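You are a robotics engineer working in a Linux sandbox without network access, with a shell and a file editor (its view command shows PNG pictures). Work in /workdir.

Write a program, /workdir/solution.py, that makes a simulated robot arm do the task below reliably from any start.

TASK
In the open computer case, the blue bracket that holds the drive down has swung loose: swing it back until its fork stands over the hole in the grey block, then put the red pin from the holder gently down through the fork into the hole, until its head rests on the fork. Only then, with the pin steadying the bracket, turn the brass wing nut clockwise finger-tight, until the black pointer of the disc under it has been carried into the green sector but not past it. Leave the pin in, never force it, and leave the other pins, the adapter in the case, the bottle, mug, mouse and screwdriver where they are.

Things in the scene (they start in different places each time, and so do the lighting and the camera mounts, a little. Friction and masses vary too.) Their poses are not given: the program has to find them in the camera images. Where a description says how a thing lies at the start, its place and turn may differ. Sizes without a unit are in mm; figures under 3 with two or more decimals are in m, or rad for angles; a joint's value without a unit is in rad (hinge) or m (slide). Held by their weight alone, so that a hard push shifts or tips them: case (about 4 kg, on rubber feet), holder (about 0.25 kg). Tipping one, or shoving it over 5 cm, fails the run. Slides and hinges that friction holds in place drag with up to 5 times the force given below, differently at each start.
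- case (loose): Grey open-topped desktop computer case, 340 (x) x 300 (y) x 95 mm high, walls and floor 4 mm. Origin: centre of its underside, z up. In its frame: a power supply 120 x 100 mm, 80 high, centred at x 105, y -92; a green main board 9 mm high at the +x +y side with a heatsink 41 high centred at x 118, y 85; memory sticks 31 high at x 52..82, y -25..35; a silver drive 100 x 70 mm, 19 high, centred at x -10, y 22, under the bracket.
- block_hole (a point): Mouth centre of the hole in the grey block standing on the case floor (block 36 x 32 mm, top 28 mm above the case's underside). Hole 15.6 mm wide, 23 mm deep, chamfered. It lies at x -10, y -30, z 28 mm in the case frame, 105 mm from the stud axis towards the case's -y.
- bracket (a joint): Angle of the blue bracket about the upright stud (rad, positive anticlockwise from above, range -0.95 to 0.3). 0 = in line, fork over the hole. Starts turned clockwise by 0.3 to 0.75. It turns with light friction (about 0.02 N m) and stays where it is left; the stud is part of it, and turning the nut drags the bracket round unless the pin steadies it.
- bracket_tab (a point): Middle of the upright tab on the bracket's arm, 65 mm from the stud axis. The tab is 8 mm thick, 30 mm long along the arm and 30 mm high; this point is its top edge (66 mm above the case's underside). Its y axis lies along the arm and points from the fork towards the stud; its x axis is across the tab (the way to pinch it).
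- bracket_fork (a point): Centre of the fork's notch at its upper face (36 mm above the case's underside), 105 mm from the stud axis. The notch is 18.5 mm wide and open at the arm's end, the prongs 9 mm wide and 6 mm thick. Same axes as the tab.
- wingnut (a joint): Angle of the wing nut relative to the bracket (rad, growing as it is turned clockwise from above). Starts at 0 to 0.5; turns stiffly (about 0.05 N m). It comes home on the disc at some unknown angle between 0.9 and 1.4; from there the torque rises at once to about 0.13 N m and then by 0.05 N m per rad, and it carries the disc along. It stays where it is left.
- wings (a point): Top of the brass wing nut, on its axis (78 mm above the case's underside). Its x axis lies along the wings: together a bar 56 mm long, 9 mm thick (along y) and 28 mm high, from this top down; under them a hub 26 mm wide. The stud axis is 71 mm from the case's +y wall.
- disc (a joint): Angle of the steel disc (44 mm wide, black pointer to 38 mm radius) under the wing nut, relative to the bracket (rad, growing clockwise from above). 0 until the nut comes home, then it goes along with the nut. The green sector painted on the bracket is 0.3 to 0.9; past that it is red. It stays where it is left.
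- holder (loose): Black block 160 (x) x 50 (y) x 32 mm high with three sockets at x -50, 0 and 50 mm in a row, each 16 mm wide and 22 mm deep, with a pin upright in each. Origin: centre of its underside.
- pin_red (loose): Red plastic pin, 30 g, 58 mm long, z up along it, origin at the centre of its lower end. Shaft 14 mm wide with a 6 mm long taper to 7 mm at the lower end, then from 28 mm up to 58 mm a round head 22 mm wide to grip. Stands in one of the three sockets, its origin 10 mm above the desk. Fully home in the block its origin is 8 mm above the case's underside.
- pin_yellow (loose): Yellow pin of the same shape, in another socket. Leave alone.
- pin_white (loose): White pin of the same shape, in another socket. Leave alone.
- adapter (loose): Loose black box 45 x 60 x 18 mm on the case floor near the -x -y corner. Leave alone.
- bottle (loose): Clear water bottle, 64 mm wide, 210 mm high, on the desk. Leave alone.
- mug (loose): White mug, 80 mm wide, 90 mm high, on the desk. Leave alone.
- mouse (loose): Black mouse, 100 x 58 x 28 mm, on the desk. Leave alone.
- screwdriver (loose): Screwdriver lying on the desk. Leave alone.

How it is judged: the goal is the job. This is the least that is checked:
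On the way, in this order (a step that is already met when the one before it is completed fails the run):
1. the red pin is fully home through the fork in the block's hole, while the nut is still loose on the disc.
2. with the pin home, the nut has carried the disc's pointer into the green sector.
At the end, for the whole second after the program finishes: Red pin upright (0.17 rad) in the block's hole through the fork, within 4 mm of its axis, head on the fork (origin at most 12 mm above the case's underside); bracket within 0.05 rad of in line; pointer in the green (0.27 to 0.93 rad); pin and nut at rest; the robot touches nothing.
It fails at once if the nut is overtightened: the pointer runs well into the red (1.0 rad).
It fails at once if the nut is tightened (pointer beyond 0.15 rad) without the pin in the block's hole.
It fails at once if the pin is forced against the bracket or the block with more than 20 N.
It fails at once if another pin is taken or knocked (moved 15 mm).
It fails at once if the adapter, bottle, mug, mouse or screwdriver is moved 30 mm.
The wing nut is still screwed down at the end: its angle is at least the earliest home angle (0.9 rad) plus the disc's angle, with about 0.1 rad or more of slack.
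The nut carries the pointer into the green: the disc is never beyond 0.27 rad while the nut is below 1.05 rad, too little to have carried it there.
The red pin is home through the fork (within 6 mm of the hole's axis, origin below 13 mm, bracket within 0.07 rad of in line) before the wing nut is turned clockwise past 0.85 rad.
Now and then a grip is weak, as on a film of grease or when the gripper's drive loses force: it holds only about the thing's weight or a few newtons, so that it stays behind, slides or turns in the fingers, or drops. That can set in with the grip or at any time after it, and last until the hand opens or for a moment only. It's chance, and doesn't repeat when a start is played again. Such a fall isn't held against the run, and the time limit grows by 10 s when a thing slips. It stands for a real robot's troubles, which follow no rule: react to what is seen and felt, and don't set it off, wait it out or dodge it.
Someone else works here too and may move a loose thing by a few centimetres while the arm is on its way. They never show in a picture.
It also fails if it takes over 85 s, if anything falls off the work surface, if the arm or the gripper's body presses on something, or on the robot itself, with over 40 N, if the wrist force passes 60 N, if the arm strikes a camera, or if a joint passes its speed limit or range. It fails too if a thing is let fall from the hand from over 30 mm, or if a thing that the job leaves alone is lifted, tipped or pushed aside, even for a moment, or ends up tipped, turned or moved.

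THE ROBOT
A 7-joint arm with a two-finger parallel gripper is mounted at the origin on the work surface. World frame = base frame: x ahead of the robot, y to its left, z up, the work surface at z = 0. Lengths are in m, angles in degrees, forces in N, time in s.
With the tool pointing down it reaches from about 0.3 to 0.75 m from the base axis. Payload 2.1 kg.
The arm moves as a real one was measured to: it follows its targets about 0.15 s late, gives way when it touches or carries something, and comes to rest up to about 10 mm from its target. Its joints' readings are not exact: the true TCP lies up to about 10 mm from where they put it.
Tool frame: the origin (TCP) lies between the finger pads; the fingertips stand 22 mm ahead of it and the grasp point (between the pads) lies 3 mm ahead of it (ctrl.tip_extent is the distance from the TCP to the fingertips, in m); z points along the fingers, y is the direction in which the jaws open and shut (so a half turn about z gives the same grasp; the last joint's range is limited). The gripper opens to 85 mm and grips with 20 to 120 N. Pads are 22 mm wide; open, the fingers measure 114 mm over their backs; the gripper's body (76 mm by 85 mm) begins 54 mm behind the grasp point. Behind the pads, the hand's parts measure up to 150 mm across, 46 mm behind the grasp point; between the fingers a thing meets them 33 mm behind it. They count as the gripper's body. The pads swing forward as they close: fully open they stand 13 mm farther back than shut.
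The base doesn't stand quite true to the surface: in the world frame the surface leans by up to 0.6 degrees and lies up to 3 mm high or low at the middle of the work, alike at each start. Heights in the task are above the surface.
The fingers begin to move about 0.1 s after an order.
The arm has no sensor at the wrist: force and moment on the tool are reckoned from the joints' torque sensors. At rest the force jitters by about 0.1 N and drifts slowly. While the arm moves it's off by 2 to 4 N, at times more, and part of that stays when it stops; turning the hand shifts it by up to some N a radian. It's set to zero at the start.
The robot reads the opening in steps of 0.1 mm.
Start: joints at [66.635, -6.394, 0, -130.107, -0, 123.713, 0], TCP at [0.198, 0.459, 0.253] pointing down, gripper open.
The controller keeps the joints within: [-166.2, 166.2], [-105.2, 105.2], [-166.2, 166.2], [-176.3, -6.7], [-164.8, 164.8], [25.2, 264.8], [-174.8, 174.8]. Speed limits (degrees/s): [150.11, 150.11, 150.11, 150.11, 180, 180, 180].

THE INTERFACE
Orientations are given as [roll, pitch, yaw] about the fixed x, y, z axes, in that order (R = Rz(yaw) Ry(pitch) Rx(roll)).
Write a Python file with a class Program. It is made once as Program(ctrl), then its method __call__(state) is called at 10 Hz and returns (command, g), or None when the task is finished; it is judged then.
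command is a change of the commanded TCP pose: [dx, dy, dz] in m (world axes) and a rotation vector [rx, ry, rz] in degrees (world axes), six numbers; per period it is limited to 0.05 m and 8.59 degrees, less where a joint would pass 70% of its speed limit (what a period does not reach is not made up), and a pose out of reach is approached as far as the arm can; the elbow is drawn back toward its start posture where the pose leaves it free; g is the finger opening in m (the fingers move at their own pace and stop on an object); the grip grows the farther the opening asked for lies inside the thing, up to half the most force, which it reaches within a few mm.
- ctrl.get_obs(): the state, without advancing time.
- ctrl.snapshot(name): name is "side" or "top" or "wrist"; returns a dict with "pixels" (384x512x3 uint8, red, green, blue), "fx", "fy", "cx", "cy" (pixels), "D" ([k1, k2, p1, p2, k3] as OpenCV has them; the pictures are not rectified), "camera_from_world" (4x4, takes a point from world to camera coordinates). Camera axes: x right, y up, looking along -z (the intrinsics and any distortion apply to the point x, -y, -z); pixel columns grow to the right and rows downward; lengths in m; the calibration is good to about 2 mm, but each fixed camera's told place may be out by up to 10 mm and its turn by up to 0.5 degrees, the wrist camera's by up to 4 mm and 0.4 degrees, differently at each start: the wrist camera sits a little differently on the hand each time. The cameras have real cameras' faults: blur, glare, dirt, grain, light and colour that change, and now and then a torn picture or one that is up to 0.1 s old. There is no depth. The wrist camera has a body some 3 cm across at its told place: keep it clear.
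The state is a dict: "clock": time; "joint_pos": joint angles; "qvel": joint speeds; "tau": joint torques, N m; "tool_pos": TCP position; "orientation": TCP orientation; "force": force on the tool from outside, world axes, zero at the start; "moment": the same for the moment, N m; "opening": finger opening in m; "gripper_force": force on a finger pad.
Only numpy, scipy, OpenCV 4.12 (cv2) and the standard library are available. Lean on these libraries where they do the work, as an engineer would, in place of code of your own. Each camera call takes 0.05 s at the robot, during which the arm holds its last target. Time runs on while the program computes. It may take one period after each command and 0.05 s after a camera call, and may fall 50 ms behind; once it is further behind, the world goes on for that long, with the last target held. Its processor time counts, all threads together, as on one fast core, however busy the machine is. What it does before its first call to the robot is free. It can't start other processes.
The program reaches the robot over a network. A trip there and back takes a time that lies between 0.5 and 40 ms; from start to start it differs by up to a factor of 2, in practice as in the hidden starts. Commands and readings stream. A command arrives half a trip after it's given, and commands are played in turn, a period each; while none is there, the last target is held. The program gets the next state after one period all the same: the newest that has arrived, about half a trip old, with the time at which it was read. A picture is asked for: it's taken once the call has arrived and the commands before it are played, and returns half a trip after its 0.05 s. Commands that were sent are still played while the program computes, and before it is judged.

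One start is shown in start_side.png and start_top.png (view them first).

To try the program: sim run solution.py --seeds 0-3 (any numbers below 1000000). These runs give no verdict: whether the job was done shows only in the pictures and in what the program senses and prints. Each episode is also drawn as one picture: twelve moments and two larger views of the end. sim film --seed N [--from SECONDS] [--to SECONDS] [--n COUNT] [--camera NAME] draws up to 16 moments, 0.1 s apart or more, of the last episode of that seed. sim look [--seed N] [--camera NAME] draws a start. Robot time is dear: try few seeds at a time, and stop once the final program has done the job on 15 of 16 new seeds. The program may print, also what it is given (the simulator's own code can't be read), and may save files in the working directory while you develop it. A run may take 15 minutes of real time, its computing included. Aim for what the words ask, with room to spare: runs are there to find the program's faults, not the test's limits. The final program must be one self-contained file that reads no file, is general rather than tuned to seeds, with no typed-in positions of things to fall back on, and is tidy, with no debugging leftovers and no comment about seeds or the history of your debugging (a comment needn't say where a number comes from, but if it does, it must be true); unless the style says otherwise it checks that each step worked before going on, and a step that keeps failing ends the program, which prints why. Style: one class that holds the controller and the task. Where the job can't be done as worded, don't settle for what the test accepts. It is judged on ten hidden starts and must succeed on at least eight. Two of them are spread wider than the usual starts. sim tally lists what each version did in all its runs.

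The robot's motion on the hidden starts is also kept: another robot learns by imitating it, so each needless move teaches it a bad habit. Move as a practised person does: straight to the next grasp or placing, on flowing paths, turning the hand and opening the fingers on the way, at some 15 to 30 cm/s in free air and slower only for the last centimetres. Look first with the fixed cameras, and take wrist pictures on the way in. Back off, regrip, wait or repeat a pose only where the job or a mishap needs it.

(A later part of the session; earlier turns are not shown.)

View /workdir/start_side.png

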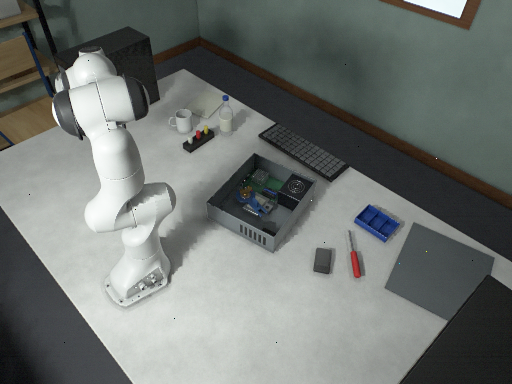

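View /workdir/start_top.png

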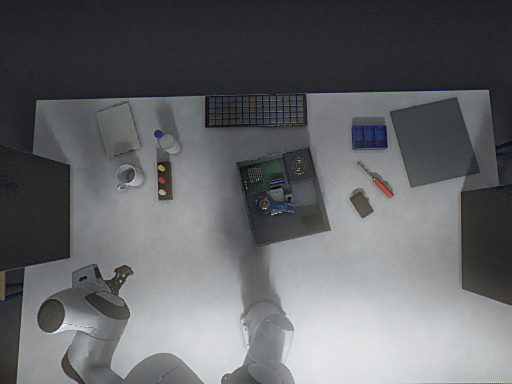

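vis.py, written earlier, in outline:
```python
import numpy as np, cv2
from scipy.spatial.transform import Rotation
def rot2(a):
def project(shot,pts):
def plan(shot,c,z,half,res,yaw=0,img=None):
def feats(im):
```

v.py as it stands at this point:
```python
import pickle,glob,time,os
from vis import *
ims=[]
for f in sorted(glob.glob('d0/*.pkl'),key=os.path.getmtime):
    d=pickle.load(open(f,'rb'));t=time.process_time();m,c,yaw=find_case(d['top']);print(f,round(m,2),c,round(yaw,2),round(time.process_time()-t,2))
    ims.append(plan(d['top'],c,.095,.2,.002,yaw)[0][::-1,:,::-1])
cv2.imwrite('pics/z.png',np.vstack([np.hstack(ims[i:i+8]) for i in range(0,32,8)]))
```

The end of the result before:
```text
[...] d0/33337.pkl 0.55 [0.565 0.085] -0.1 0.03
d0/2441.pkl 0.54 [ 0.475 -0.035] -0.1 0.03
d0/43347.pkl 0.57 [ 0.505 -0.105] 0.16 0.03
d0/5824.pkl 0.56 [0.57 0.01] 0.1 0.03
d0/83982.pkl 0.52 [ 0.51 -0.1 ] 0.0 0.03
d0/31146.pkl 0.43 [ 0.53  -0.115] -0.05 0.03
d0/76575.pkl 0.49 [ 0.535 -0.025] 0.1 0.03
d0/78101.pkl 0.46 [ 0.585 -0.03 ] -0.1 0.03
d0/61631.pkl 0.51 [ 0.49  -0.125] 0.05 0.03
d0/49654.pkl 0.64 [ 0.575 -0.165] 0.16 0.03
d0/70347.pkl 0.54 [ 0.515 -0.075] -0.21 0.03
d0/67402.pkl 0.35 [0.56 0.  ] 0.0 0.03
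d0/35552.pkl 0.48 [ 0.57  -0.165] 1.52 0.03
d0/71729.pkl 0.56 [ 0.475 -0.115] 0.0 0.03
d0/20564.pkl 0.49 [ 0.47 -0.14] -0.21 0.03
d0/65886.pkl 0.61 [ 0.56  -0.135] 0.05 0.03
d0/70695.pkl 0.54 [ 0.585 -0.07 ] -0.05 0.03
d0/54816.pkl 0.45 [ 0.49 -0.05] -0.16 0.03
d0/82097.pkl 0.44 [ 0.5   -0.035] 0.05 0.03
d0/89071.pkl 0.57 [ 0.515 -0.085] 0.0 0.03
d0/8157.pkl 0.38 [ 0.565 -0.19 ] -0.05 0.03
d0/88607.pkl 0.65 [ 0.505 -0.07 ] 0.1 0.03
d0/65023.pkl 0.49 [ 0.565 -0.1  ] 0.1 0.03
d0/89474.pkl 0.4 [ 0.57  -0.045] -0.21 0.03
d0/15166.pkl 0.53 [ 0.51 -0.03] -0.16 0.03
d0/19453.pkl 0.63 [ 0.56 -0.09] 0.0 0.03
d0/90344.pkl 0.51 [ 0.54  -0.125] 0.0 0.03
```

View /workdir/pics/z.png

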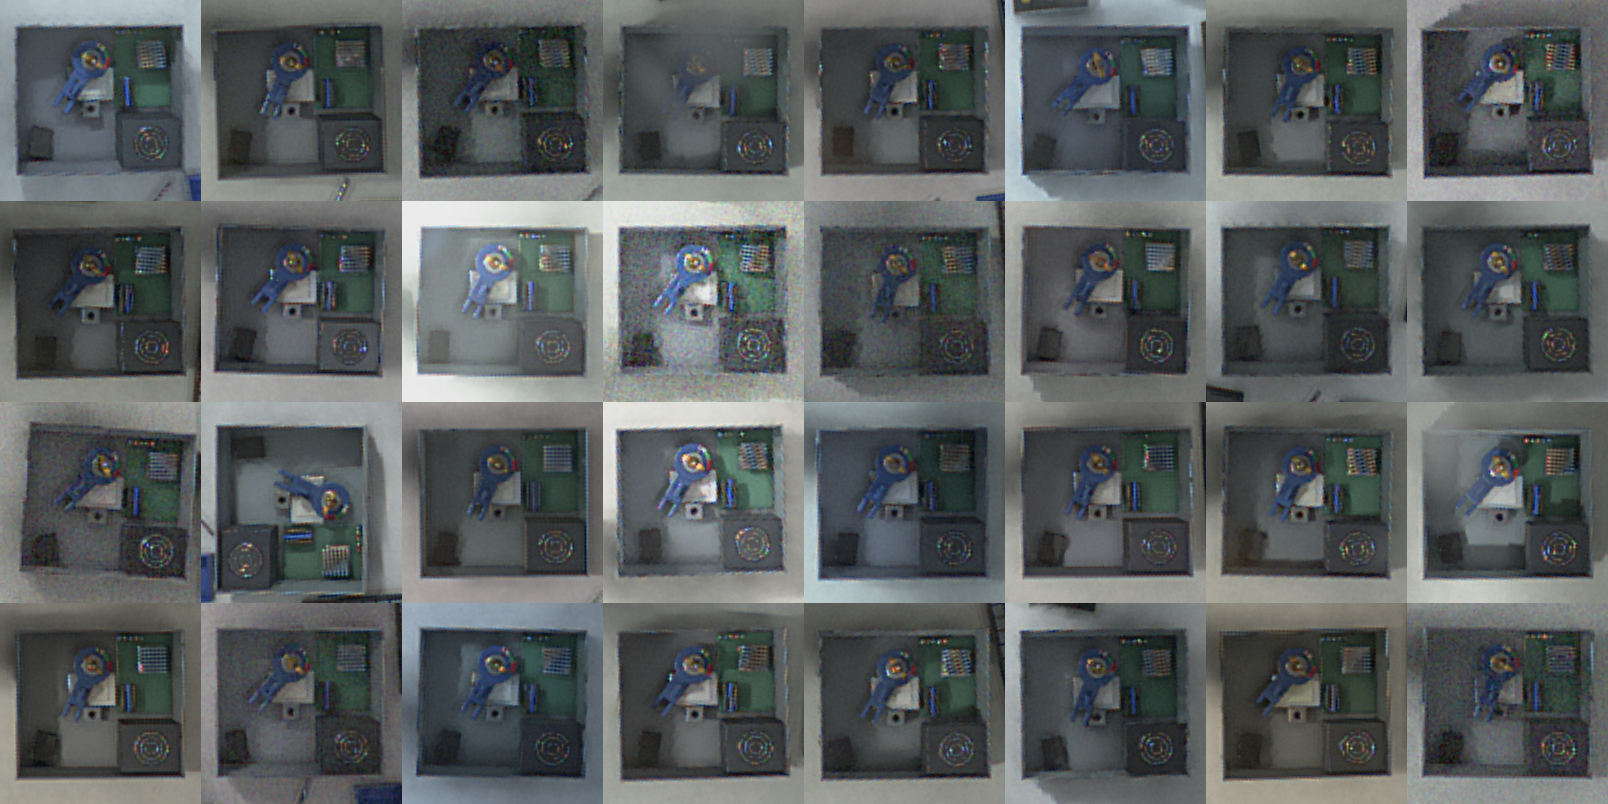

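```bash
cd /workdir; cat vis.py > ex.py; cat >> ex.py <<'E'
import pickle,os
def down(yaw): return Rotation.from_euler('xyz',[np.pi,0,yaw])
def ray(shot,uv,z):
    K=np.array([[shot['fx'],0,shot['cx']],[0,shot['fy'],shot['cy']],[0,0,1]])
    x,y=cv2.undistortPoints(np.array([[uv]],float),K,np.array(shot['D']))[0,0]
    T=np.linalg.inv(shot['camera_from_world']); d=T[:3,:3]@[x,-y,-1]; return T[:3,3]+d*(z-T[2,3])/d[2]
class Program:
    def __init__(s,c): s.c=c; s.g=.085; s.gen=s.run(); s.log=[]; s.shots=[]
    def __call__(s,st):
        s.st=st
        r=next(s.gen,None); s.log.append((st,s.p.copy(),s.R.as_matrix(),s.g))
        if r is None:
            os.makedirs('d1',exist_ok=True); pickle.dump((s.log,s.shots),open(f'd1/{s.k}.pkl','wb'))
        return r
    def to(s,p,yaw,T,wait=0):
        p0=s.p.copy();R0=s.R;rv=(down(yaw)*R0.inv()).as_rotvec();n=int(T*10)
        for i in range(1,n+1+wait):
            u=min(i/n,1);u=u*u*(3-2*u);q=p0+(p-p0)*u;R=Rotation.from_rotvec(rv*u)*R0
            cmd=np.r_[q-s.p,(R*s.R.inv()).as_rotvec(degrees=True)];s.p=q;s.R=R
            yield cmd,s.g
    def snap(s,tag):
        a=s.c.get_obs();sh=s.c.snapshot('wrist');s.shots.append((tag,sh,a,s.c.get_obs()))
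    def run(s):
        s.p=s.st['tool_pos'].copy();s.R=Rotation.from_euler('xyz',s.st['orientation'],degrees=True)
        top=s.c.snapshot('top');s.k=int(abs(top['camera_from_world'][0][3])*1e9)%100000
        s.snap('start')
        m,c,yaw=find_case(top)
        im,P=plan(top,np.array([.5,.25]),.068,.2,.002);f=cv2.GaussianBlur(im.astype(np.float32),(0,0),2);r=f[...,0]-f[...,1]
        pin=P[np.unravel_index(r.argmax(),r.shape)]
        W=lambda x,y,z:np.r_[c+rot2(yaw)@[x,y],z]
        s.g=.04
        for i,x in enumerate(s.to(W(-.01,.02,.22),yaw+1.57,2.8,10)):
            yield x
            if i in(18,22,26): s.snap('mv')
        s.snap('hi')
        yield from s.to(W(-.04,.02,.125),yaw+1.1,1,10); s.snap('tab')
        s.g=.022
        yield from s.to(W(-.01,-.03,.115),yaw+1.57,1,10); s.snap('hole')
        s.g=.009
        yield from s.to(W(-.01,.075,.118),yaw+1.57,1,10); s.snap('nut')
        yield from s.to(W(-.01,.075,.118),yaw,1.5,10); s.snap('nut0')
        yield from s.to(W(-.01,.075,.118),yaw-1.75,1.5,10); s.snap('nut1')
        for k in range(3):
            for sg in (1,-1):
                d=np.zeros(3);d[k]=.0005*sg
                for i in range(16): yield from s.to(s.p+d,yaw-1.75,.1)
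        s.g=.045
        yield from s.to(np.r_[pin-[.03,.0],.2],0,2,8); s.snap('pin0')
        yield from s.to(np.r_[pin,.12],0,1,8); s.snap('pin1')
E
sim run ex.py --seeds 1-4
cat > v.py <<'E'
import pickle,glob,os
from vis import *
for n,f in enumerate(sorted(glob.glob('d1/*.pkl'))):
    log,shots=pickle.load(open(f,'rb'))
    ims=[s[1]['pixels'][...,::-1] for s in shots]
    cv2.imwrite(f'pics/z{n}.png',np.vstack([np.hstack(ims[i:i+4]) for i in range(0,12,4)]))
E
python3 v.py
```

View /workdir/pics/z0.png

View /workdir/pics/z3.png

```text
seed 1: ran (31.37 s)
  peaks (forces smoothed over 0.04 s; joint_speed as a share of its limit): {'wrist_N': 2.97, 'joint_speed': 0.48}
seed 2: ran (31.3 s)
  peaks (forces smoothed over 0.04 s; joint_speed as a share of its limit): {'wrist_N': 2.73, 'joint_speed': 0.48}
seed 3: ran (31.37 s)
  peaks (forces smoothed over 0.04 s; joint_speed as a share of its limit): {'wrist_N': 3.03, 'joint_speed': 0.47}
seed 4: ran (31.37 s)
  peaks (forces smoothed over 0.04 s; joint_speed as a share of its limit): {'wrist_N': 2.94, 'joint_speed': 0.47}
seed 1 drawn, picture: /workdir/pics/film_36_1.png
seed 2 drawn, picture: /workdir/pics/film_36_2.png
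seed 3 drawn, picture: /workdir/pics/film_36_3.png
seed 4 drawn, picture: /workdir/pics/film_36_4.png
4 run
```

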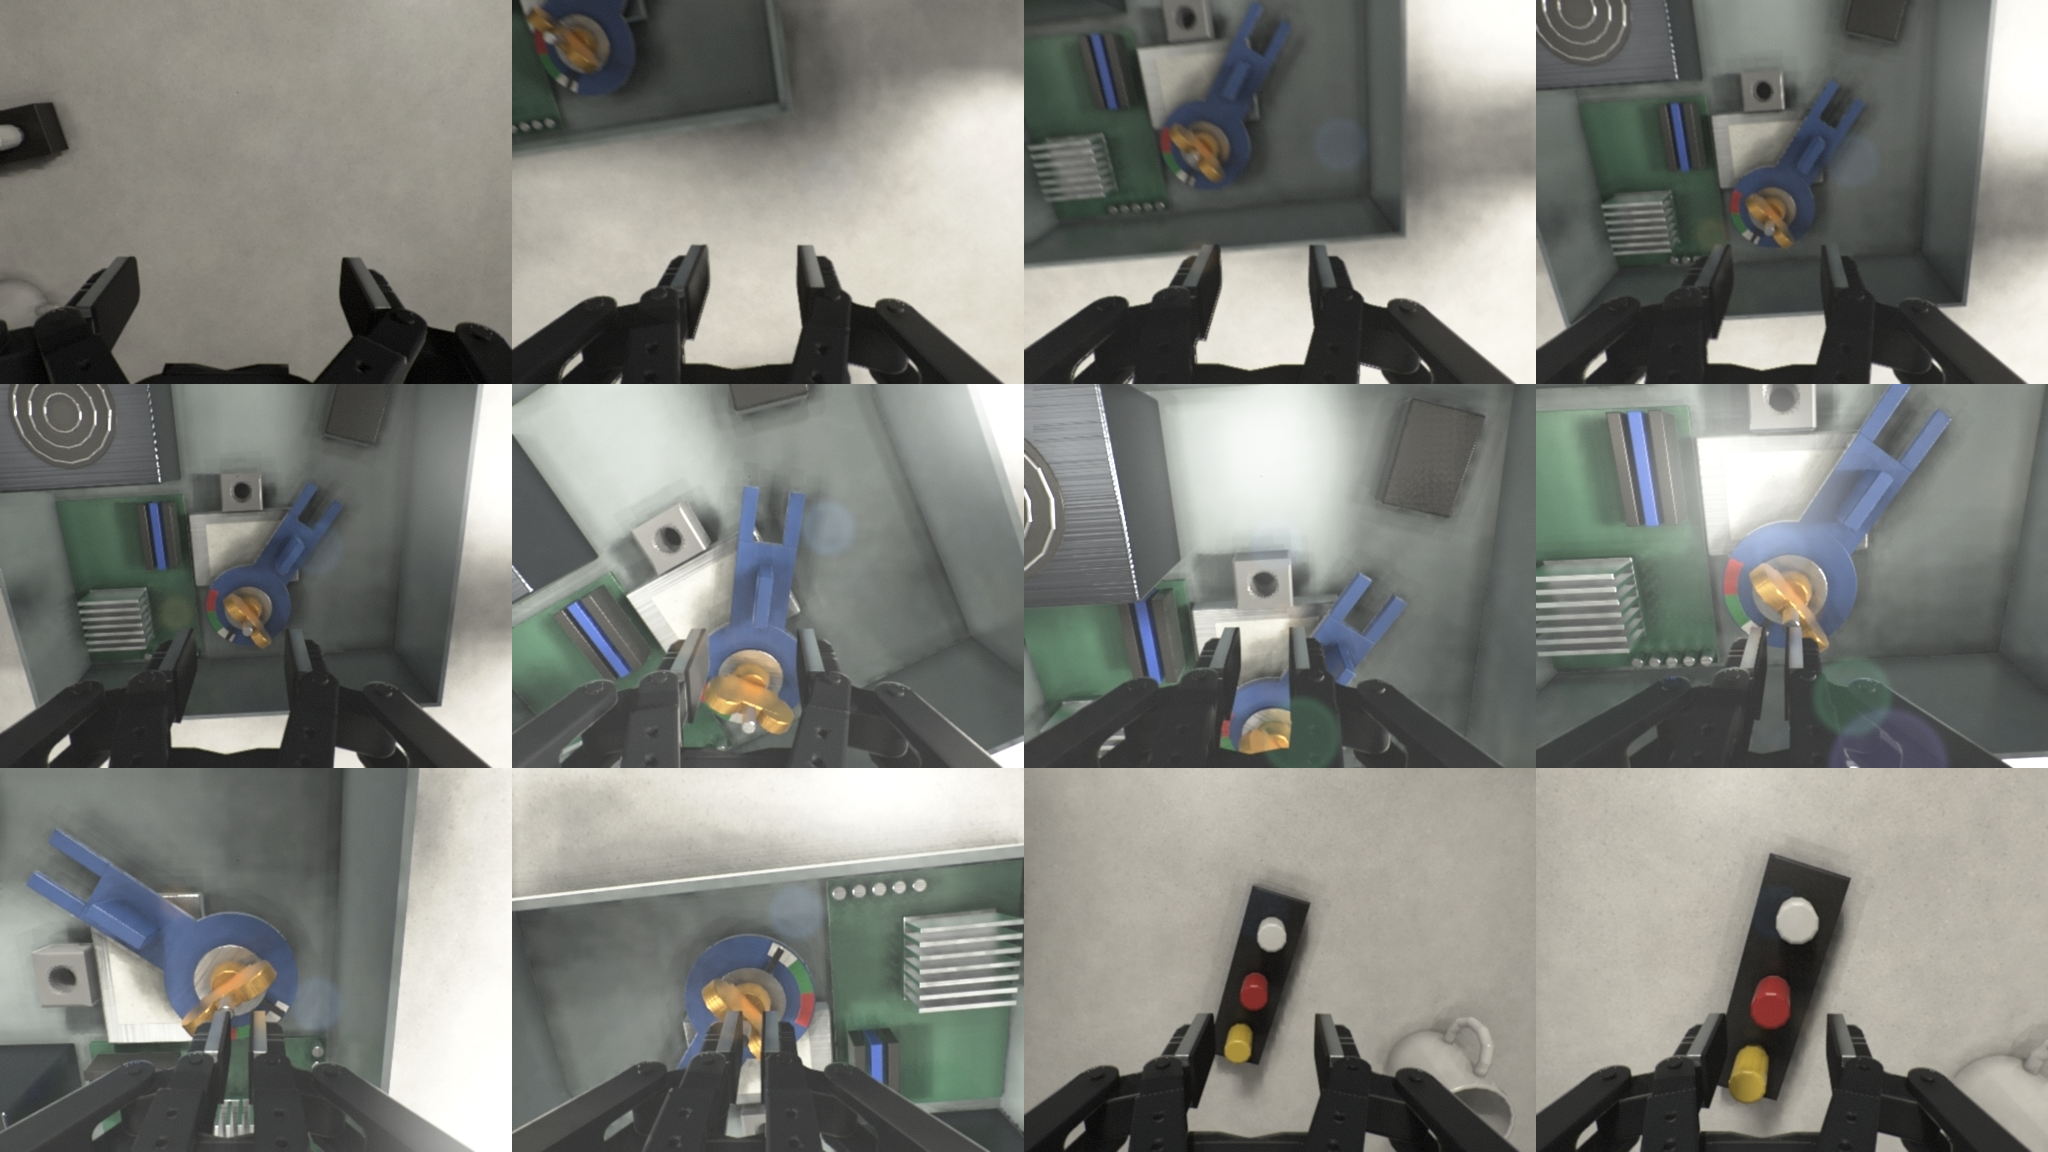

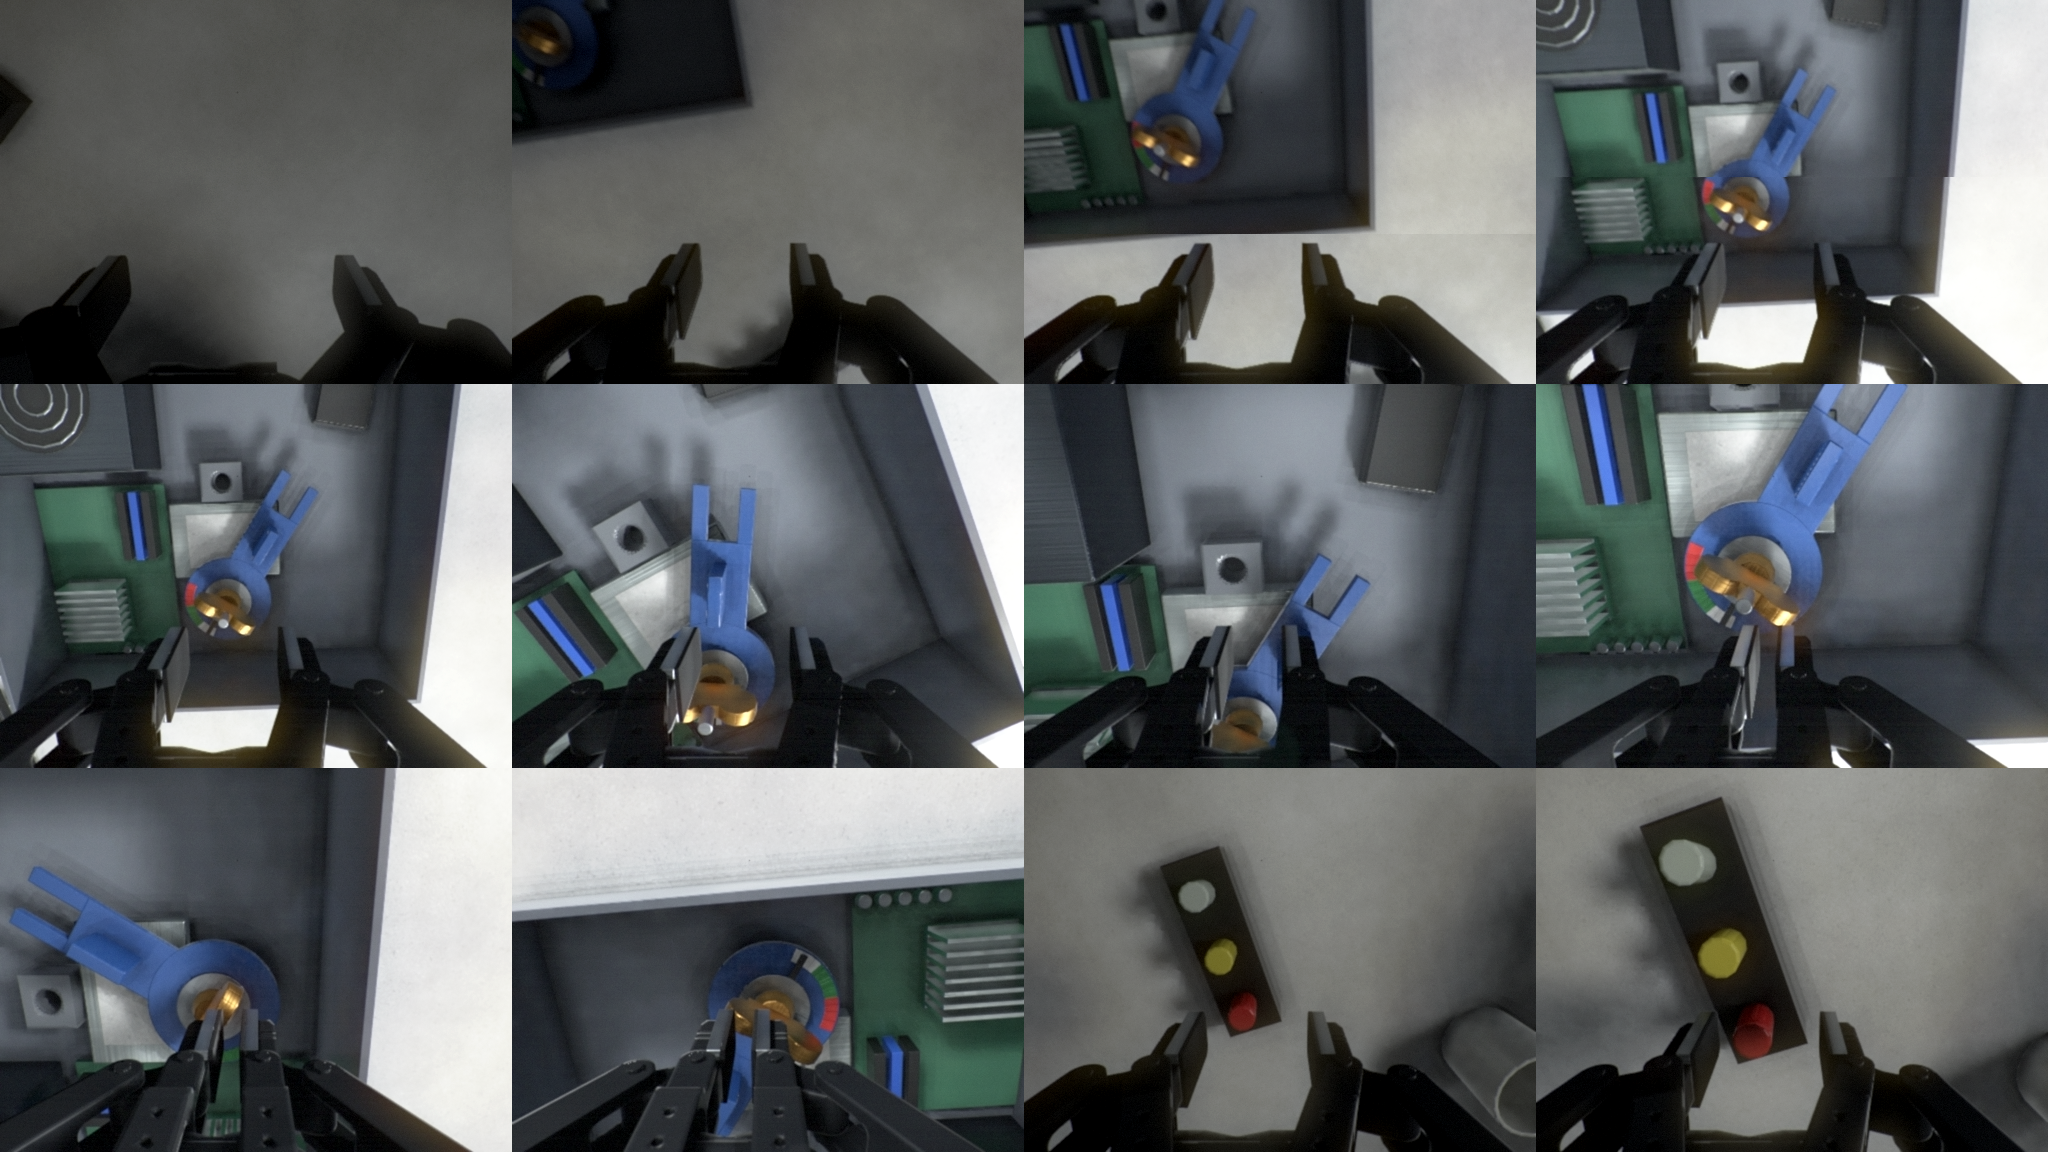

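```bash
cd /workdir; python3 -c "import matplotlib" ; cat > v.py <<'E'
import pickle,glob,os
from vis import *
np.set_printoptions(precision=2,suppress=True,linewidth=200)
for n,f in enumerate(sorted(glob.glob('d1/*.pkl'))):
    log,shots=pickle.load(open(f,'rb'))
    if n==0:
      for i,(st,p,R,g) in enumerate(log):
        if i%2 and not 20<i<60: continue
        Rm=Rotation.from_euler('xyz',st['orientation'],degrees=True)
        print(i,round(st['clock'],2),p*1e3,(st['tool_pos']-p)*1e3,(Rm*Rotation.from_matrix(R).inv()).as_rotvec(degrees=True),st['force'],st['moment'][2].round(3),round(st['opening']*1e3,1))
    for tag,sh,a,b in shots[:6]:
      o=[]
      for st in (a,b):
        Rm=Rotation.from_euler('xyz',st['orientation'],degrees=True).as_matrix();T=np.linalg.inv(sh['camera_from_world'])
        o+=[round(st['clock'],3),Rm.T@(T[:3,3]-st['tool_pos'])*1e3,Rotation.from_matrix(Rm.T@T[:3,:3]).as_euler('xyz',degrees=True)]
      if n<2:print(tag,*o)
E
python3 v.py
```

```text
0 0.0 [199.09 456.21 252.85] [-1.01  2.3   0.12] [-0.    0.   -0.04] [0. 0. 0.] -0.002 85.4
2 0.34 [206.76 438.79 251.92] [-8.64 19.64  0.98] [-0.01  0.01 -0.37] [ 0.04 -0.19 -0.1 ] -0.02 76.6
4 0.54 [220.94 406.53 250.2 ] [-17.85  45.15  -1.14] [-0.44  0.27 -1.46] [-0.67 -1.02  1.58] -0.119 47.8
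6 0.74 [240.47 362.13 247.82] [-22.29  64.61  -2.58] [-0.93  0.8  -2.36] [-0.54 -0.67 -0.74] -0.117 40.0
8 0.94 [264.15 308.29 244.95] [-26.33  77.2   -0.36] [-1.09  1.08 -2.95] [-0.39  0.03  0.16] -0.032 40.0
10 1.14 [290.8  247.7  241.71] [-29.68  85.1    0.83] [-1.19  1.23 -3.36] [-0.59 -0.12 -0.15] -0.05 40.0
12 1.34 [319.22 183.07 238.25] [-31.49  89.69   1.28] [-1.03  1.27 -3.67] [ 0.65 -0.12 -0.68] 0.002 40.0
14 1.54 [348.24 117.09 234.72] [-32.63  90.89   1.82] [-0.62  1.16 -3.85] [-0.34 -1.12  0.01] -0.102 40.0
16 1.74 [376.66  52.46 231.27] [-33.87  88.37   2.72] [-0.21  0.99 -3.89] [-0.13 -1.   -0.75] -0.066 40.0
18 1.94 [403.31  -8.13 228.03] [-38.43  82.32   2.8 ] [ 0.13  1.15 -3.74] [-0.1   0.02 -0.57] 0.018 40.0
20 2.22 [426.99 -61.97 225.15] [-33.45  57.85   6.87] [ 1.37  0.18 -3.14] [ 0.08 -2.36  0.67] 0.028 40.0
21 2.32 [437.34 -85.52 223.89] [-36.9   67.15   6.62] [ 1.13  0.1  -2.87] [-1.1   1.39  1.12] 0.007 40.0
22 2.42 [ 446.51 -106.37  222.78] [-36.14  68.27   6.57] [ 0.66 -0.16 -2.48] [-0.12  1.15  0.51] -0.019 40.0
23 2.52 [ 454.35 -124.19  221.83] [-33.08  58.66   6.52] [ 0.17 -0.35 -2.3 ] [ 0.3   1.4  -1.32] 0.127 40.0
24 2.69 [ 460.7  -138.63  221.05] [-24.14  33.48   5.16] [ 0.03 -0.24 -1.96] [ 0.48 -3.34  1.87] -0.058 40.0
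25 2.79 [ 465.42 -149.37  220.48] [-23.23  35.89   4.02] [-0.1   0.04 -1.68] [0.22 0.52 0.79] 0.006 40.0
26 2.89 [ 468.36 -156.05  220.12] [-19.68  32.51   3.79] [-0.15  0.06 -1.36] [-0.42  1.31 -1.47] 0.032 40.0
27 2.99 [ 469.38 -158.36  220.  ] [-14.98  20.83   3.62] [-0.15  0.06 -1.18] [ 1.05 -0.64 -0.5 ] -0.002 40.0
28 3.17 [ 469.38 -158.36  220.  ] [-8.43  3.03  1.77] [-0.14  0.28 -0.95] [ 0.44 -0.8   0.31] 0.032 40.0
29 3.27 [ 469.38 -158.36  220.  ] [-6.36  1.41  0.44] [-0.2   0.45 -0.77] [ 0.52 -1.27  1.03] -0.059 40.0
30 3.37 [ 469.38 -158.36  220.  ] [-4.9   2.13  0.02] [-0.26  0.52 -0.6 ] [ 1.5  -0.6   0.88] -0.022 40.0
31 3.47 [ 469.38 -158.36  220.  ] [-4.42  2.55  0.13] [-0.29  0.52 -0.53] [ 1.56 -1.09  0.7 ] -0.054 40.0
32 3.57 [ 469.38 -158.36  220.  ] [-4.45  2.25  0.55] [-0.3   0.49 -0.52] [ 1.42 -1.13  0.96] -0.055 40.0
33 3.67 [ 469.38 -158.36  220.  ] [-4.52  1.81  1.03] [-0.3   0.44 -0.53] [ 1.49 -1.54  1.18] -0.066 40.0
34 3.77 [ 469.38 -158.36  220.  ] [-4.54  1.68  1.26] [-0.3   0.42 -0.53] [ 1.14 -1.37  1.23] -0.074 40.0
35 3.87 [ 469.38 -158.36  220.  ] [-4.55  1.76  1.23] [-0.32  0.44 -0.53] [ 1.15 -1.21  1.47] -0.065 40.0
36 3.97 [ 469.38 -158.36  220.  ] [-4.59  1.83  1.09] [-0.34  0.47 -0.52] [ 1.15 -1.27  1.54] -0.057 40.0
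37 4.07 [ 469.38 -158.36  220.  ] [-4.65  1.81  0.97] [-0.35  0.5  -0.52] [ 1.69 -1.38  1.58] -0.053 40.0
38 4.17 [ 468.56 -158.18  217.34] [-3.88  1.56  3.6 ] [-0.36  0.51  0.23] [ 1.43 -1.59  1.84] -0.077 40.0
39 4.34 [ 466.32 -157.71  210.12] [-1.71  0.97 10.84] [-0.37  0.53  2.27] [ 1.95 -1.28  2.12] -0.039 40.0
40 4.44 [ 463.04 -157.01  199.48] [ 1.42  0.17 21.09] [-0.34  0.59  5.18] [ 2.35 -0.3   2.97] 0.042 40.0
41 4.54 [ 459.05 -156.16  186.56] [ 4.4  -0.74 31.5 ] [-0.16  0.82  8.51] [ 1.11 -0.28  4.12] 0.008 40.0
42 4.64 [ 454.7  -155.24  172.5 ] [ 6.28 -1.6  38.2 ] [ 0.03  1.07 11.06] [ 1.49 -1.33  1.25] -0.052 40.0
43 4.74 [ 450.36 -154.32  158.44] [ 6.81 -1.9  40.12] [ 0.11  1.31 12.5 ] [ 1.43 -0.01  0.77] 0.05 40.0
44 4.84 [ 446.37 -153.47  145.52] [ 6.39 -1.65 38.46] [ 0.13  1.5  12.88] [ 0.51 -0.85  1.35] -0.048 40.0
45 4.94 [ 443.08 -152.77  134.88] [ 5.16 -1.21 34.17] [ 0.11  1.6  12.21] [ 0.59 -2.13  1.13] -0.13 40.0
46 5.04 [ 440.85 -152.3   127.66] [ 3.07 -0.74 27.35] [ 0.08  1.62 10.5 ] [-0.42 -1.67  0.72] -0.124 40.0
47 5.14 [ 440.03 -152.12  125.  ] [ 0.11 -0.16 17.71] [0.03 1.59 7.76] [ 0.11 -2.    0.89] -0.115 40.0
48 5.24 [ 440.03 -152.12  125.  ] [-2.72  0.4   8.01] [-0.03  1.52  4.85] [-1.41 -0.97  0.73] -0.12 40.0
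49 5.34 [ 440.03 -152.12  125.  ] [-4.13  0.67  1.95] [-0.09  1.43  2.85] [-0.65 -1.31  0.69] -0.102 40.0
50 5.44 [ 440.03 -152.12  125.  ] [-4.05  0.64  0.03] [-0.12  1.3   1.81] [-1.4   0.13  1.02] -0.069 40.0
51 5.54 [ 440.03 -152.12  125.  ] [-3.51  0.45  0.17] [-0.14  1.18  1.37] [-1.54 -0.62  1.28] -0.107 40.0
52 5.64 [ 440.03 -152.12  125.  ] [-3.37  0.3   0.21] [-0.14  1.13  1.18] [-1.28 -0.37  1.3 ] -0.087 40.0
53 5.74 [ 440.03 -152.12  125.  ] [-3.35  0.28  0.21] [-0.14  1.13  1.1 ] [-1.05 -0.78  1.48] -0.099 40.0
54 5.84 [ 440.03 -152.12  125.  ] [-3.33  0.32  0.19] [-0.13  1.12  1.07] [-1.22 -0.87  1.78] -0.125 40.0
55 5.94 [ 440.03 -152.12  125.  ] [-3.32  0.35  0.18] [-0.12  1.12  1.05] [-1.34 -0.58  1.86] -0.097 40.0
56 6.04 [ 440.03 -152.12  125.  ] [-3.31  0.38  0.16] [-0.12  1.12  1.04] [-1.19 -0.54  1.78] -0.097 40.0
57 6.14 [ 440.03 -152.12  125.  ] [-3.3   0.38  0.15] [-0.11  1.11  1.03] [-1.19 -0.53  1.8 ] -0.076 40.0
58 6.24 [ 440.56 -153.66  124.72] [-3.83  1.93  0.42] [-0.11  1.11  0.27] [-0.95 -0.59  1.77] -0.09 40.0
59 6.42 [ 442.   -157.86  123.96] [-5.26  6.13  1.16] [-0.12  1.11 -1.78] [-0.8  -0.84  1.67] -0.082 40.0
60 6.53 [ 444.13 -164.03  122.84] [-7.34 12.08  2.31] [-0.15  1.08 -4.82] [-1.43 -1.17  1.15] -0.148 30.5
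62 6.72 [ 449.51 -179.69  120.  ] [-12.53  23.02   5.68] [ -0.27   0.8  -10.73] [ 0.69  1.07 -1.06] 0.073 22.0
64 6.92 [ 454.89 -195.35  117.16] [-15.25  23.42   8.32] [ -0.44   0.57 -12.51] [-0.63 -0.42 -0.6 ] -0.051 22.0
66 7.12 [ 458.45 -205.72  115.28] [-13.35  17.21   6.75] [ -0.47   0.59 -10.13] [-0.38  0.78  0.68] 0.046 22.0
68 7.33 [ 458.98 -207.27  115.  ] [-8.47  5.79  3.32] [-0.49  0.65 -4.43] [-0.74  0.72 -0.34] 0.048 22.0
70 7.53 [ 458.98 -207.27  115.  ] [-5.48  1.04  1.29] [-0.47  0.7  -1.32] [-0.71 -0.35 -0.04] -0.027 22.0
72 7.72 [ 458.98 -207.27  115.  ] [-4.56  2.27  1.1 ] [-0.39  0.67 -0.67] [-0.66 -1.18 -1.38] -0.11 22.0
74 7.92 [ 458.98 -207.27  115.  ] [-4.54  2.3   1.04] [-0.32  0.65 -0.61] [-0.69 -1.04 -1.25] -0.097 22.0
76 8.12 [ 458.98 -207.27  115.  ] [-4.47  2.37  1.  ] [-0.26  0.62 -0.62] [-0.64 -0.88 -0.28] -0.081 22.0
78 8.32 [ 459.59 -204.39  115.08] [-4.97 -0.31  0.87] [-0.2   0.6  -0.62] [-0.72 -0.91 -0.8 ] -0.091 22.0
80 8.61 [ 463.7  -185.08  115.65] [ -8.73 -18.88   0.26] [-0.13  0.57 -0.56] [-0.32 -1.93 -0.49] -0.123 12.4
82 8.81 [ 469.9  -155.91  116.5 ] [-10.28 -37.15  -0.76] [0.01 0.53 0.46] [ 1.21 -3.62  0.44] -0.171 9.0
84 9.01 [ 476.1  -126.74  117.35] [ -7.62 -40.    -2.67] [0.32 0.57 0.87] [-0.57 -2.18  0.26] -0.154 9.0
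86 9.21 [ 480.2  -107.44  117.92] [ -3.62 -27.13  -4.76] [0.57 0.74 0.94] [-0.39 -1.59 -1.22] -0.146 9.0
88 9.41 [ 480.81 -104.56  118.  ] [ 1.35 -6.13 -4.95] [0.69 0.76 0.81] [-0.45 -1.33 -0.15] -0.154 9.0
90 9.61 [ 480.81 -104.56  118.  ] [ 2.77  1.25 -4.38] [0.71 0.72 0.58] [-1.24 -2.21  0.63] -0.198 9.0
92 9.81 [ 480.81 -104.56  118.  ] [ 2.67  1.26 -4.33] [0.71 0.72 0.51] [-1.3  -1.7   0.77] -0.176 9.0
94 10.01 [ 480.81 -104.56  118.  ] [ 2.65  1.27 -4.35] [0.71 0.72 0.5 ] [-1.39 -2.24  0.28] -0.184 9.0
96 10.21 [ 480.81 -104.56  118.  ] [ 2.65  1.26 -4.35] [0.71 0.72 0.5 ] [-1.24 -1.98 -0.06] -0.183 9.0
98 10.41 [ 480.81 -104.56  118.  ] [ 2.65  1.26 -4.35] [0.71 0.71 1.65] [-1.1  -2.05 -0.08] -0.178 9.0
100 10.68 [ 480.81 -104.56  118.  ] [ 2.65  1.26 -4.35] [0.76 0.66 9.5 ] [-0.17 -1.09 -0.11] -0.086 9.0
102 10.88 [ 480.81 -104.56  118.  ] [ 2.65  1.27 -4.35] [ 0.82  0.6  18.97] [-0.66 -2.33 -1.56] -0.17 9.0
104 11.08 [ 480.81 -104.56  118.  ] [ 2.58  0.91 -4.34] [ 0.85  0.56 25.5 ] [ 1.04 -1.04  0.34] -0.016 9.0
106 11.28 [ 480.81 -104.56  118.  ] [ 2.44  0.3  -4.35] [ 0.8   0.57 28.22] [-0.51 -0.43  1.98] -0.058 9.0
108 11.48 [ 480.81 -104.56  118.  ] [ 2.47  0.4  -4.34] [ 0.71  0.62 27.36] [ 0.28 -3.2  -0.63] -0.081 9.0
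110 11.68 [ 480.81 -104.56  118.  ] [ 2.43  0.17 -4.32] [ 0.6   0.68 22.18] [ 0.02 -2.66 -0.07] -0.025 9.0
112 11.88 [ 480.81 -104.56  118.  ] [ 2.38  0.07 -4.32] [ 0.47  0.74 12.73] [-0.81 -2.1  -0.36] -0.045 9.0
114 12.08 [ 480.81 -104.56  118.  ] [ 2.34  0.07 -4.34] [0.39 0.79 4.38] [ 0.07 -2.51 -1.79] 0.049 9.0
116 12.28 [ 480.81 -104.56  118.  ] [ 2.32  0.07 -4.35] [0.38 0.8  1.98] [-0.67 -1.58 -0.78] -0.016 9.0
118 12.48 [ 480.81 -104.56  118.  ] [ 2.32  0.07 -4.35] [0.37 0.8  1.56] [-0.42 -1.91 -0.73] 0.012 9.0
120 12.68 [ 480.81 -104.56  118.  ] [ 2.32  0.07 -4.35] [0.37 0.8  1.48] [-0.55 -2.15 -0.49] 0.009 9.0
122 12.88 [ 480.81 -104.56  118.  ] [ 2.32  0.07 -4.35] [0.37 0.8  1.46] [-0.62 -2.15 -0.47] -0.0 9.0
124 13.16 [ 480.81 -104.56  118.  ] [ 2.32  0.07 -4.35] [0.41 0.78 6.31] [-0.68 -2.28 -0.49] 0.005 9.0
126 13.36 [ 480.81 -104.56  118.  ] [ 2.32  0.07 -4.35] [ 0.48  0.74 16.99] [-0.8  -2.08 -0.27] -0.015 9.0
128 13.56 [ 480.81 -104.56  118.  ] [ 2.31  0.07 -4.36] [ 0.54  0.71 26.16] [-1.49 -0.86 -0.82] -0.077 9.0
130 13.76 [ 480.81 -104.56  118.  ] [ 2.27  0.06 -4.39] [ 0.58  0.69 31.55] [-0.19 -1.54 -1.49] 0.058 9.0
132 13.96 [ 480.81 -104.56  118.  ] [ 2.15 -0.16 -4.42] [ 0.56  0.7  33.99] [-2.43 -0.14 -1.21] -0.095 9.0
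134 14.16 [ 480.81 -104.56  118.  ] [ 2.06 -0.22 -4.45] [ 0.49  0.75 32.48] [ 0.92 -1.66  0.07] 0.139 9.0
136 14.36 [ 480.81 -104.56  118.  ] [ 1.97 -0.32 -4.47] [ 0.37  0.81 25.07] [-2.22 -1.08 -0.41] 0.089 9.0
138 14.56 [ 480.81 -104.56  118.  ] [ 1.92 -0.28 -4.49] [ 0.26  0.85 13.77] [-2.26  1.45  0.62] -0.059 9.0
140 14.76 [ 480.81 -104.56  118.  ] [ 1.9  -0.27 -4.51] [0.21 0.86 8.19] [-1.62  0.7  -1.55] -0.021 9.0
142 14.96 [ 480.81 -104.56  118.  ] [ 1.89 -0.27 -4.51] [0.2  0.87 7.07] [-2.01  0.26 -0.9 ] 0.038 9.0
144 15.16 [ 480.81 -104.56  118.  ] [ 1.89 -0.27 -4.51] [0.2  0.87 6.87] [-2.86  0.91 -0.62] 0.025 9.0
146 15.36 [ 480.81 -104.56  118.  ] [ 1.88 -0.27 -4.52] [0.2  0.87 6.82] [-2.67  0.9  -0.54] 0.014 9.0
148 15.56 [ 481.31 -104.56  118.  ] [ 1.38 -0.26 -4.52] [0.2  0.87 6.8 ] [-2.72  1.   -0.15] 0.01 9.0
150 15.83 [ 482.31 -104.56  118.  ] [ 0.37 -0.25 -4.53] [0.2  0.87 6.78] [-2.71  1.1  -0.3 ] -0.004 9.0
152 16.03 [ 483.31 -104.56  118.  ] [-0.51  0.31 -4.54] [0.21 0.87 6.79] [-3.18  1.02  1.04] 0.022 9.0
154 16.23 [ 484.31 -104.56  118.  ] [-1.38  0.91 -4.55] [0.23 0.87 6.79] [-2.25  0.41  0.83] 0.04 9.0
156 16.43 [ 485.31 -104.56  118.  ] [-2.36  1.05 -4.56] [0.25 0.86 6.78] [-2.17  0.71  0.41] 0.006 9.0
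158 16.63 [ 486.31 -104.56  118.  ] [-3.16  1.32 -4.48] [0.28 0.84 6.77] [-2.37  0.6   0.51] 0.031 9.0
160 16.83 [ 487.31 -104.56  118.  ] [-3.32  1.45 -3.92] [0.28 0.75 6.76] [-2.68 -0.54 -0.23] 0.124 9.0
162 17.03 [ 488.31 -104.56  118.  ] [-3.53  1.55 -3.38] [0.28 0.66 6.75] [-2.57 -0.82 -1.35] 0.133 9.0
164 17.23 [ 488.31 -104.56  118.  ] [-2.74  1.67 -2.86] [0.28 0.58 6.74] [-3.06 -0.23 -1.39] 0.11 9.0
166 17.43 [ 487.31 -104.56  118.  ] [-1.16  1.77 -2.47] [0.28 0.52 6.74] [-3.21 -0.27 -1.47] 0.106 9.0
168 17.63 [ 486.31 -104.56  118.  ] [-0.2   1.58 -2.47] [0.3  0.51 6.71] [-2.83 -0.44 -1.48] 0.101 9.0
170 17.83 [ 485.31 -104.56  118.  ] [ 0.75  1.41 -2.48] [0.32 0.51 6.68] [-2.95 -0.22 -1.26] 0.1 9.0
172 18.03 [ 484.31 -104.56  118.  ] [ 1.72  1.26 -2.49] [0.33 0.51 6.66] [-2.71 -0.37 -1.1 ] 0.11 9.0
174 18.23 [ 483.31 -104.56  118.  ] [ 2.61  1.11 -2.55] [0.34 0.51 6.63] [-2.38  0.27 -0.26] 0.042 9.0
176 18.43 [ 482.31 -104.56  118.  ] [ 2.84  1.1  -3.09] [0.38 0.59 6.6 ] [-2.73  0.87  0.38] 0.015 9.0
178 18.63 [ 481.31 -104.56  118.  ] [ 3.07  1.1  -3.64] [0.41 0.67 6.58] [-2.66  0.98 -0.32] 0.012 9.0
180 18.83 [ 480.81 -104.06  118.  ] [ 2.82  0.58 -4.17] [0.44 0.74 6.56] [-2.09  1.31  0.4 ] -0.037 9.0
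182 19.03 [ 480.81 -103.06  118.  ] [ 2.17 -0.32 -4.64] [0.47 0.81 6.55] [-2.39  1.56  0.05] -0.048 9.0
184 19.23 [ 480.81 -102.06  118.  ] [ 2.25 -0.25 -4.75] [0.49 0.82 6.64] [-2.04  1.55 -0.36] -0.048 9.0
186 19.43 [ 480.81 -101.06  118.  ] [ 2.34 -0.15 -4.85] [0.51 0.83 6.66] [-1.45  0.91 -0.4 ] -0.023 9.0
188 19.63 [ 480.81 -100.06  118.  ] [ 2.36 -0.16 -4.92] [0.53 0.84 6.65] [-2.79  0.87 -0.03] 0.006 9.0
190 19.83 [480.81 -99.06 118.  ] [ 2.35 -0.11 -4.9 ] [0.54 0.85 6.65] [-1.98  0.2  -0.5 ] 0.038 9.0
192 20.03 [480.81 -98.06 118.  ] [ 2.32 -0.09 -4.88] [0.55 0.85 6.64] [-1.9   0.38 -1.34] 0.028 9.0
194 20.23 [480.81 -97.06 118.  ] [ 2.29 -0.08 -4.87] [0.57 0.86 6.63] [-2.52  0.2  -1.87] 0.062 9.0
196 20.43 [480.81 -97.06 118.  ] [ 2.27  0.91 -4.87] [0.58 0.86 6.63] [-2.43 -0.43 -1.69] 0.1 9.0
198 20.63 [480.81 -98.06 118.  ] [ 2.24  2.66 -4.85] [0.59 0.86 6.62] [-2.15 -0.46 -1.77] 0.097 9.0
200 20.83 [480.81 -99.06 118.  ] [ 2.1   2.92 -4.82] [0.59 0.86 6.53] [-2.48 -0.56 -1.52] 0.103 9.0
202 21.03 [ 480.81 -100.06  118.  ] [ 1.9   2.92 -4.83] [0.59 0.86 6.42] [-1.78  1.11 -1.51] -0.016 9.0
204 21.23 [ 480.81 -101.06  118.  ] [ 1.73  3.09 -4.82] [0.59 0.86 6.32] [-2.6   1.2  -1.05] -0.005 9.0
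206 21.43 [ 480.81 -102.06  118.  ] [ 1.56  3.22 -4.82] [0.59 0.86 6.21] [-1.67  1.5  -1.57] -0.045 9.0
208 21.63 [ 480.81 -103.06  118.  ] [ 1.37  3.34 -4.82] [0.59 0.86 6.11] [-1.62  0.5  -0.39] 0.021 9.0
210 21.83 [ 480.81 -104.06  118.  ] [ 1.19  3.47 -4.83] [0.59 0.86 6.01] [-1.42  0.37 -0.62] 0.025 9.0
212 22.03 [ 480.81 -104.56  118.5 ] [ 1.01  3.09 -5.32] [0.59 0.86 5.9 ] [-1.37 -0.88 -0.63] 0.102 9.0
214 22.23 [ 480.81 -104.56  119.5 ] [ 0.86  2.31 -6.28] [0.59 0.85 5.81] [-1.08  0.58 -0.06] -0.008 9.0
216 22.43 [ 480.81 -104.56  120.5 ] [ 1.21  2.18 -6.46] [0.57 0.76 5.8 ] [-1.56 -0.88 -0.65] 0.115 9.0
218 22.63 [ 480.81 -104.56  121.5 ] [ 1.69  2.08 -6.35] [0.54 0.63 5.8 ] [-2.41 -1.57 -1.3 ] 0.18 9.0
220 22.83 [ 480.81 -104.56  122.5 ] [ 2.08  2.01 -6.45] [0.52 0.53 5.8 ] [-2.73 -0.83 -0.62] 0.135 9.0
222 23.03 [ 480.81 -104.56  123.5 ] [ 2.47  1.93 -6.54] [0.49 0.43 5.8 ] [-2.25 -0.29  0.2 ] 0.083 9.0
224 23.23 [ 480.81 -104.56  124.5 ] [ 2.87  1.82 -6.59] [0.47 0.32 5.8 ] [-2.92 -0.19  0.48] 0.096 9.0
226 23.43 [ 480.81 -104.56  125.5 ] [ 3.27  1.75 -6.66] [0.44 0.22 5.8 ] [-3.49 -0.24  0.36] 0.116 9.0
228 23.63 [ 480.81 -104.56  125.5 ] [ 3.67  1.7  -5.72] [0.42 0.11 5.8 ] [-3.5   0.19  0.24] 0.085 9.0
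230 23.83 [ 480.81 -104.56  124.5 ] [ 4.    1.65 -3.96] [0.4  0.02 5.8 ] [-3.79 -0.61  1.11] 0.161 9.0
232 24.03 [ 480.81 -104.56  123.5 ] [ 3.96  1.65 -2.98] [0.4  0.03 5.8 ] [-3.64 -0.26  1.18] 0.126 9.0
234 24.23 [ 480.81 -104.56  122.5 ] [ 3.42  1.75 -2.39] [0.42 0.09 5.8 ] [-1.98  0.28  1.6 ] 0.039 9.0
236 24.43 [ 480.81 -104.56  121.5 ] [ 2.77  1.89 -1.87] [0.44 0.16 5.79] [-2.07 -0.69  1.45] 0.106 9.0
238 24.63 [ 480.81 -104.56  120.5 ] [ 2.17  2.   -1.32] [0.46 0.22 5.79] [-1.67 -0.99  1.64] 0.124 9.0
240 24.83 [ 480.81 -104.56  119.5 ] [ 1.57  2.13 -0.77] [0.48 0.29 5.79] [-2.12 -1.35  1.58] 0.16 9.0
242 25.03 [ 480.81 -104.56  118.5 ] [ 0.96  2.25 -0.22] [0.5  0.35 5.79] [-1.33 -1.57  1.02] 0.153 9.0
244 25.23 [ 480.3  -101.42  118.59] [ 0.87 -0.77 -0.76] [0.51 0.42 4.97] [-1.   -0.94  0.34] 0.103 9.0
246 25.43 [476.51 -78.28 122.98] [  4.18 -22.98  -5.63] [ 0.52  0.52 -0.94] [-2.23 -0.65  0.11] 0.073 18.6
248 25.63 [469.75 -36.97 130.81] [ 11.4  -50.39 -14.68] [ 0.59  0.76 -8.88] [-2.   -1.49 -1.07] 0.103 44.8
250 25.83 [460.86  17.31 141.1 ] [ 18.89 -67.82 -21.22] [  0.67   0.69 -14.82] [-2.26 -1.26 -0.48] 0.089 45.0
252 26.03 [450.7   79.39 152.87] [ 22.81 -76.68 -22.37] [  0.59   0.09 -18.55] [-2.2  -1.57 -1.01] 0.093 45.0
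254 26.23 [440.11 144.05 165.13] [ 22.25 -80.81 -21.82] [  0.31  -0.22 -20.16] [-1.72 -1.53  0.13] 0.062 45.0
256 26.43 [429.95 206.13 176.9 ] [ 18.77 -79.37 -21.15] [  0.08  -0.7  -19.72] [-1.37 -1.51 -0.74] 0.058 45.0
258 26.63 [421.06 260.41 187.19] [ 14.59 -71.26 -18.13] [  0.18  -1.2  -17.36] [-1.45 -1.21 -0.54] -0.015 45.0
260 26.83 [414.3  301.72 195.02] [  8.61 -57.16  -9.75] [  0.53  -1.64 -13.1 ] [-2.49 -1.15  1.02] -0.117 45.0
262 27.03 [410.51 324.86 199.41] [  2.3  -34.75  -3.45] [ 1.03 -1.56 -6.83] [-1.24 -2.98  1.83] -0.012 45.0
264 27.23 [410. 328. 200.] [-1.67 -7.83 -0.41] [ 1.31 -1.1   0.71] [-0.49 -2.71 -0.78] -0.01 45.0
266 27.43 [410. 328. 200.] [-2.12  2.42 -0.28] [ 1.19 -0.77  4.22] [-1.51 -3.42  0.51] -0.102 45.0
268 27.63 [410. 328. 200.] [-0.63  0.62 -0.69] [ 1.09 -0.66  4.8 ] [-1.05 -2.6   0.59] -0.08 45.0
270 27.83 [410. 328. 200.] [-0.84  0.89 -0.68] [ 1.06 -0.67  4.94] [-1.14 -2.26  0.56] -0.086 45.0
272 28.03 [410.84 328.   197.76] [-1.76  0.99  1.52] [ 1.04 -0.68  4.97] [-0.66 -1.75  0.33] -0.052 45.0
274 28.31 [416.48 328.   182.72] [-7.25  0.75 16.36] [ 1.01 -0.67  4.98] [-0.8  -1.59  0.44] -0.052 45.0
276 28.51 [425. 328. 160.] [-15.81  -2.23  31.6 ] [ 0.55 -0.    4.93] [-0.45 -2.33  0.71] -0.018 45.0
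278 28.71 [433.52 328.   137.28] [-19.6   -5.42  34.14] [0.03 0.8  4.88] [-0.64 -3.18  0.41] -0.064 45.0
280 28.91 [439.16 328.   122.24] [-16.39  -5.33  23.89] [0.01 1.02 4.85] [-2.43 -0.6   0.54] -0.188 45.0
282 29.11 [440. 328. 120.] [-9.65 -4.48  6.57] [0.03 1.12 4.85] [-0.2  -3.41  0.27] -0.023 45.0
284 29.31 [440. 328. 120.] [-5.96 -3.2  -0.52] [0.04 1.14 4.88] [-2.49 -2.21 -0.46] -0.21 45.0
286 29.51 [440. 328. 120.] [-4.89 -1.99  0.45] [0.03 0.94 4.97] [-2.9  -2.4   1.28] -0.223 45.0
288 29.71 [440. 328. 120.] [-4.65 -2.33  0.33] [-0.08  0.88  5.02] [-2.65 -2.44  0.9 ] -0.198 45.0
290 29.91 [440. 328. 120.] [-4.47 -2.65  0.2 ] [-0.17  0.83  5.07] [-3.21 -2.4   0.54] -0.251 45.0
start 0.067 [ -72.84   -7.87 -120.18] [163.35   0.11 -90.07] 0.142 [ -72.84   -7.87 -120.19] [163.35   0.11 -90.07]
mv 2.042 [ -79.49   -2.91 -120.38] [163.18   0.03 -90.23] 2.117 [ -59.83  -17.72 -119.83] [163.68   0.27 -89.76]
mv 2.517 [ -78.76   -3.58 -119.98] [163.39   0.08 -90.16] 2.592 [ -61.56  -16.01 -120.67] [163.33   0.13 -89.89]
mv 2.992 [ -75.9    -5.84 -120.04] [163.35   0.12 -90.11] 3.067 [ -67.31  -11.51 -120.6 ] [163.35   0.06 -90.01]
hi 4.167 [ -72.86   -7.88 -120.19] [163.35   0.11 -90.07] 4.242 [ -72.82   -7.86 -120.16] [163.34   0.11 -90.07]
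tab 6.242 [ -72.84   -7.87 -120.18] [163.35   0.11 -90.07] 6.325 [ -72.84   -7.87 -120.19] [163.35   0.11 -90.07]
start 0.067 [ -72.84   -7.88 -120.18] [163.35   0.11 -90.07] 0.142 [ -72.84   -7.87 -120.19] [163.35   0.11 -90.07]
mv 2.042 [ -80.87    0.09 -120.25] [163.31  -0.04 -90.37] 2.125 [ -60.93  -19.7  -120.23] [163.28   0.35 -89.6 ]
mv 2.525 [ -80.54   -1.59 -119.93] [163.32   0.09 -90.2 ] 2.608 [ -61.88  -16.85 -120.64] [163.39   0.13 -89.88]
mv 3.008 [ -76.88   -4.75 -120.03] [163.37   0.02 -90.14] 3.092 [ -67.7   -12.02 -120.62] [163.31   0.2  -89.97]
hi 4.192 [ -72.84   -7.83 -120.11] [163.33   0.11 -90.07] 4.275 [ -72.86   -7.94 -120.29] [163.39   0.11 -90.07]
tab 6.275 [ -72.83   -7.89 -120.11] [163.33   0.12 -90.06] 6.358 [ -72.88   -7.85 -120.28] [163.38   0.09 -90.09]
Traceback (most recent call last):
  File "<string>", line 1, in <module>
    import matplotlib
ModuleNotFoundError: No module named 'matplotlib'
```

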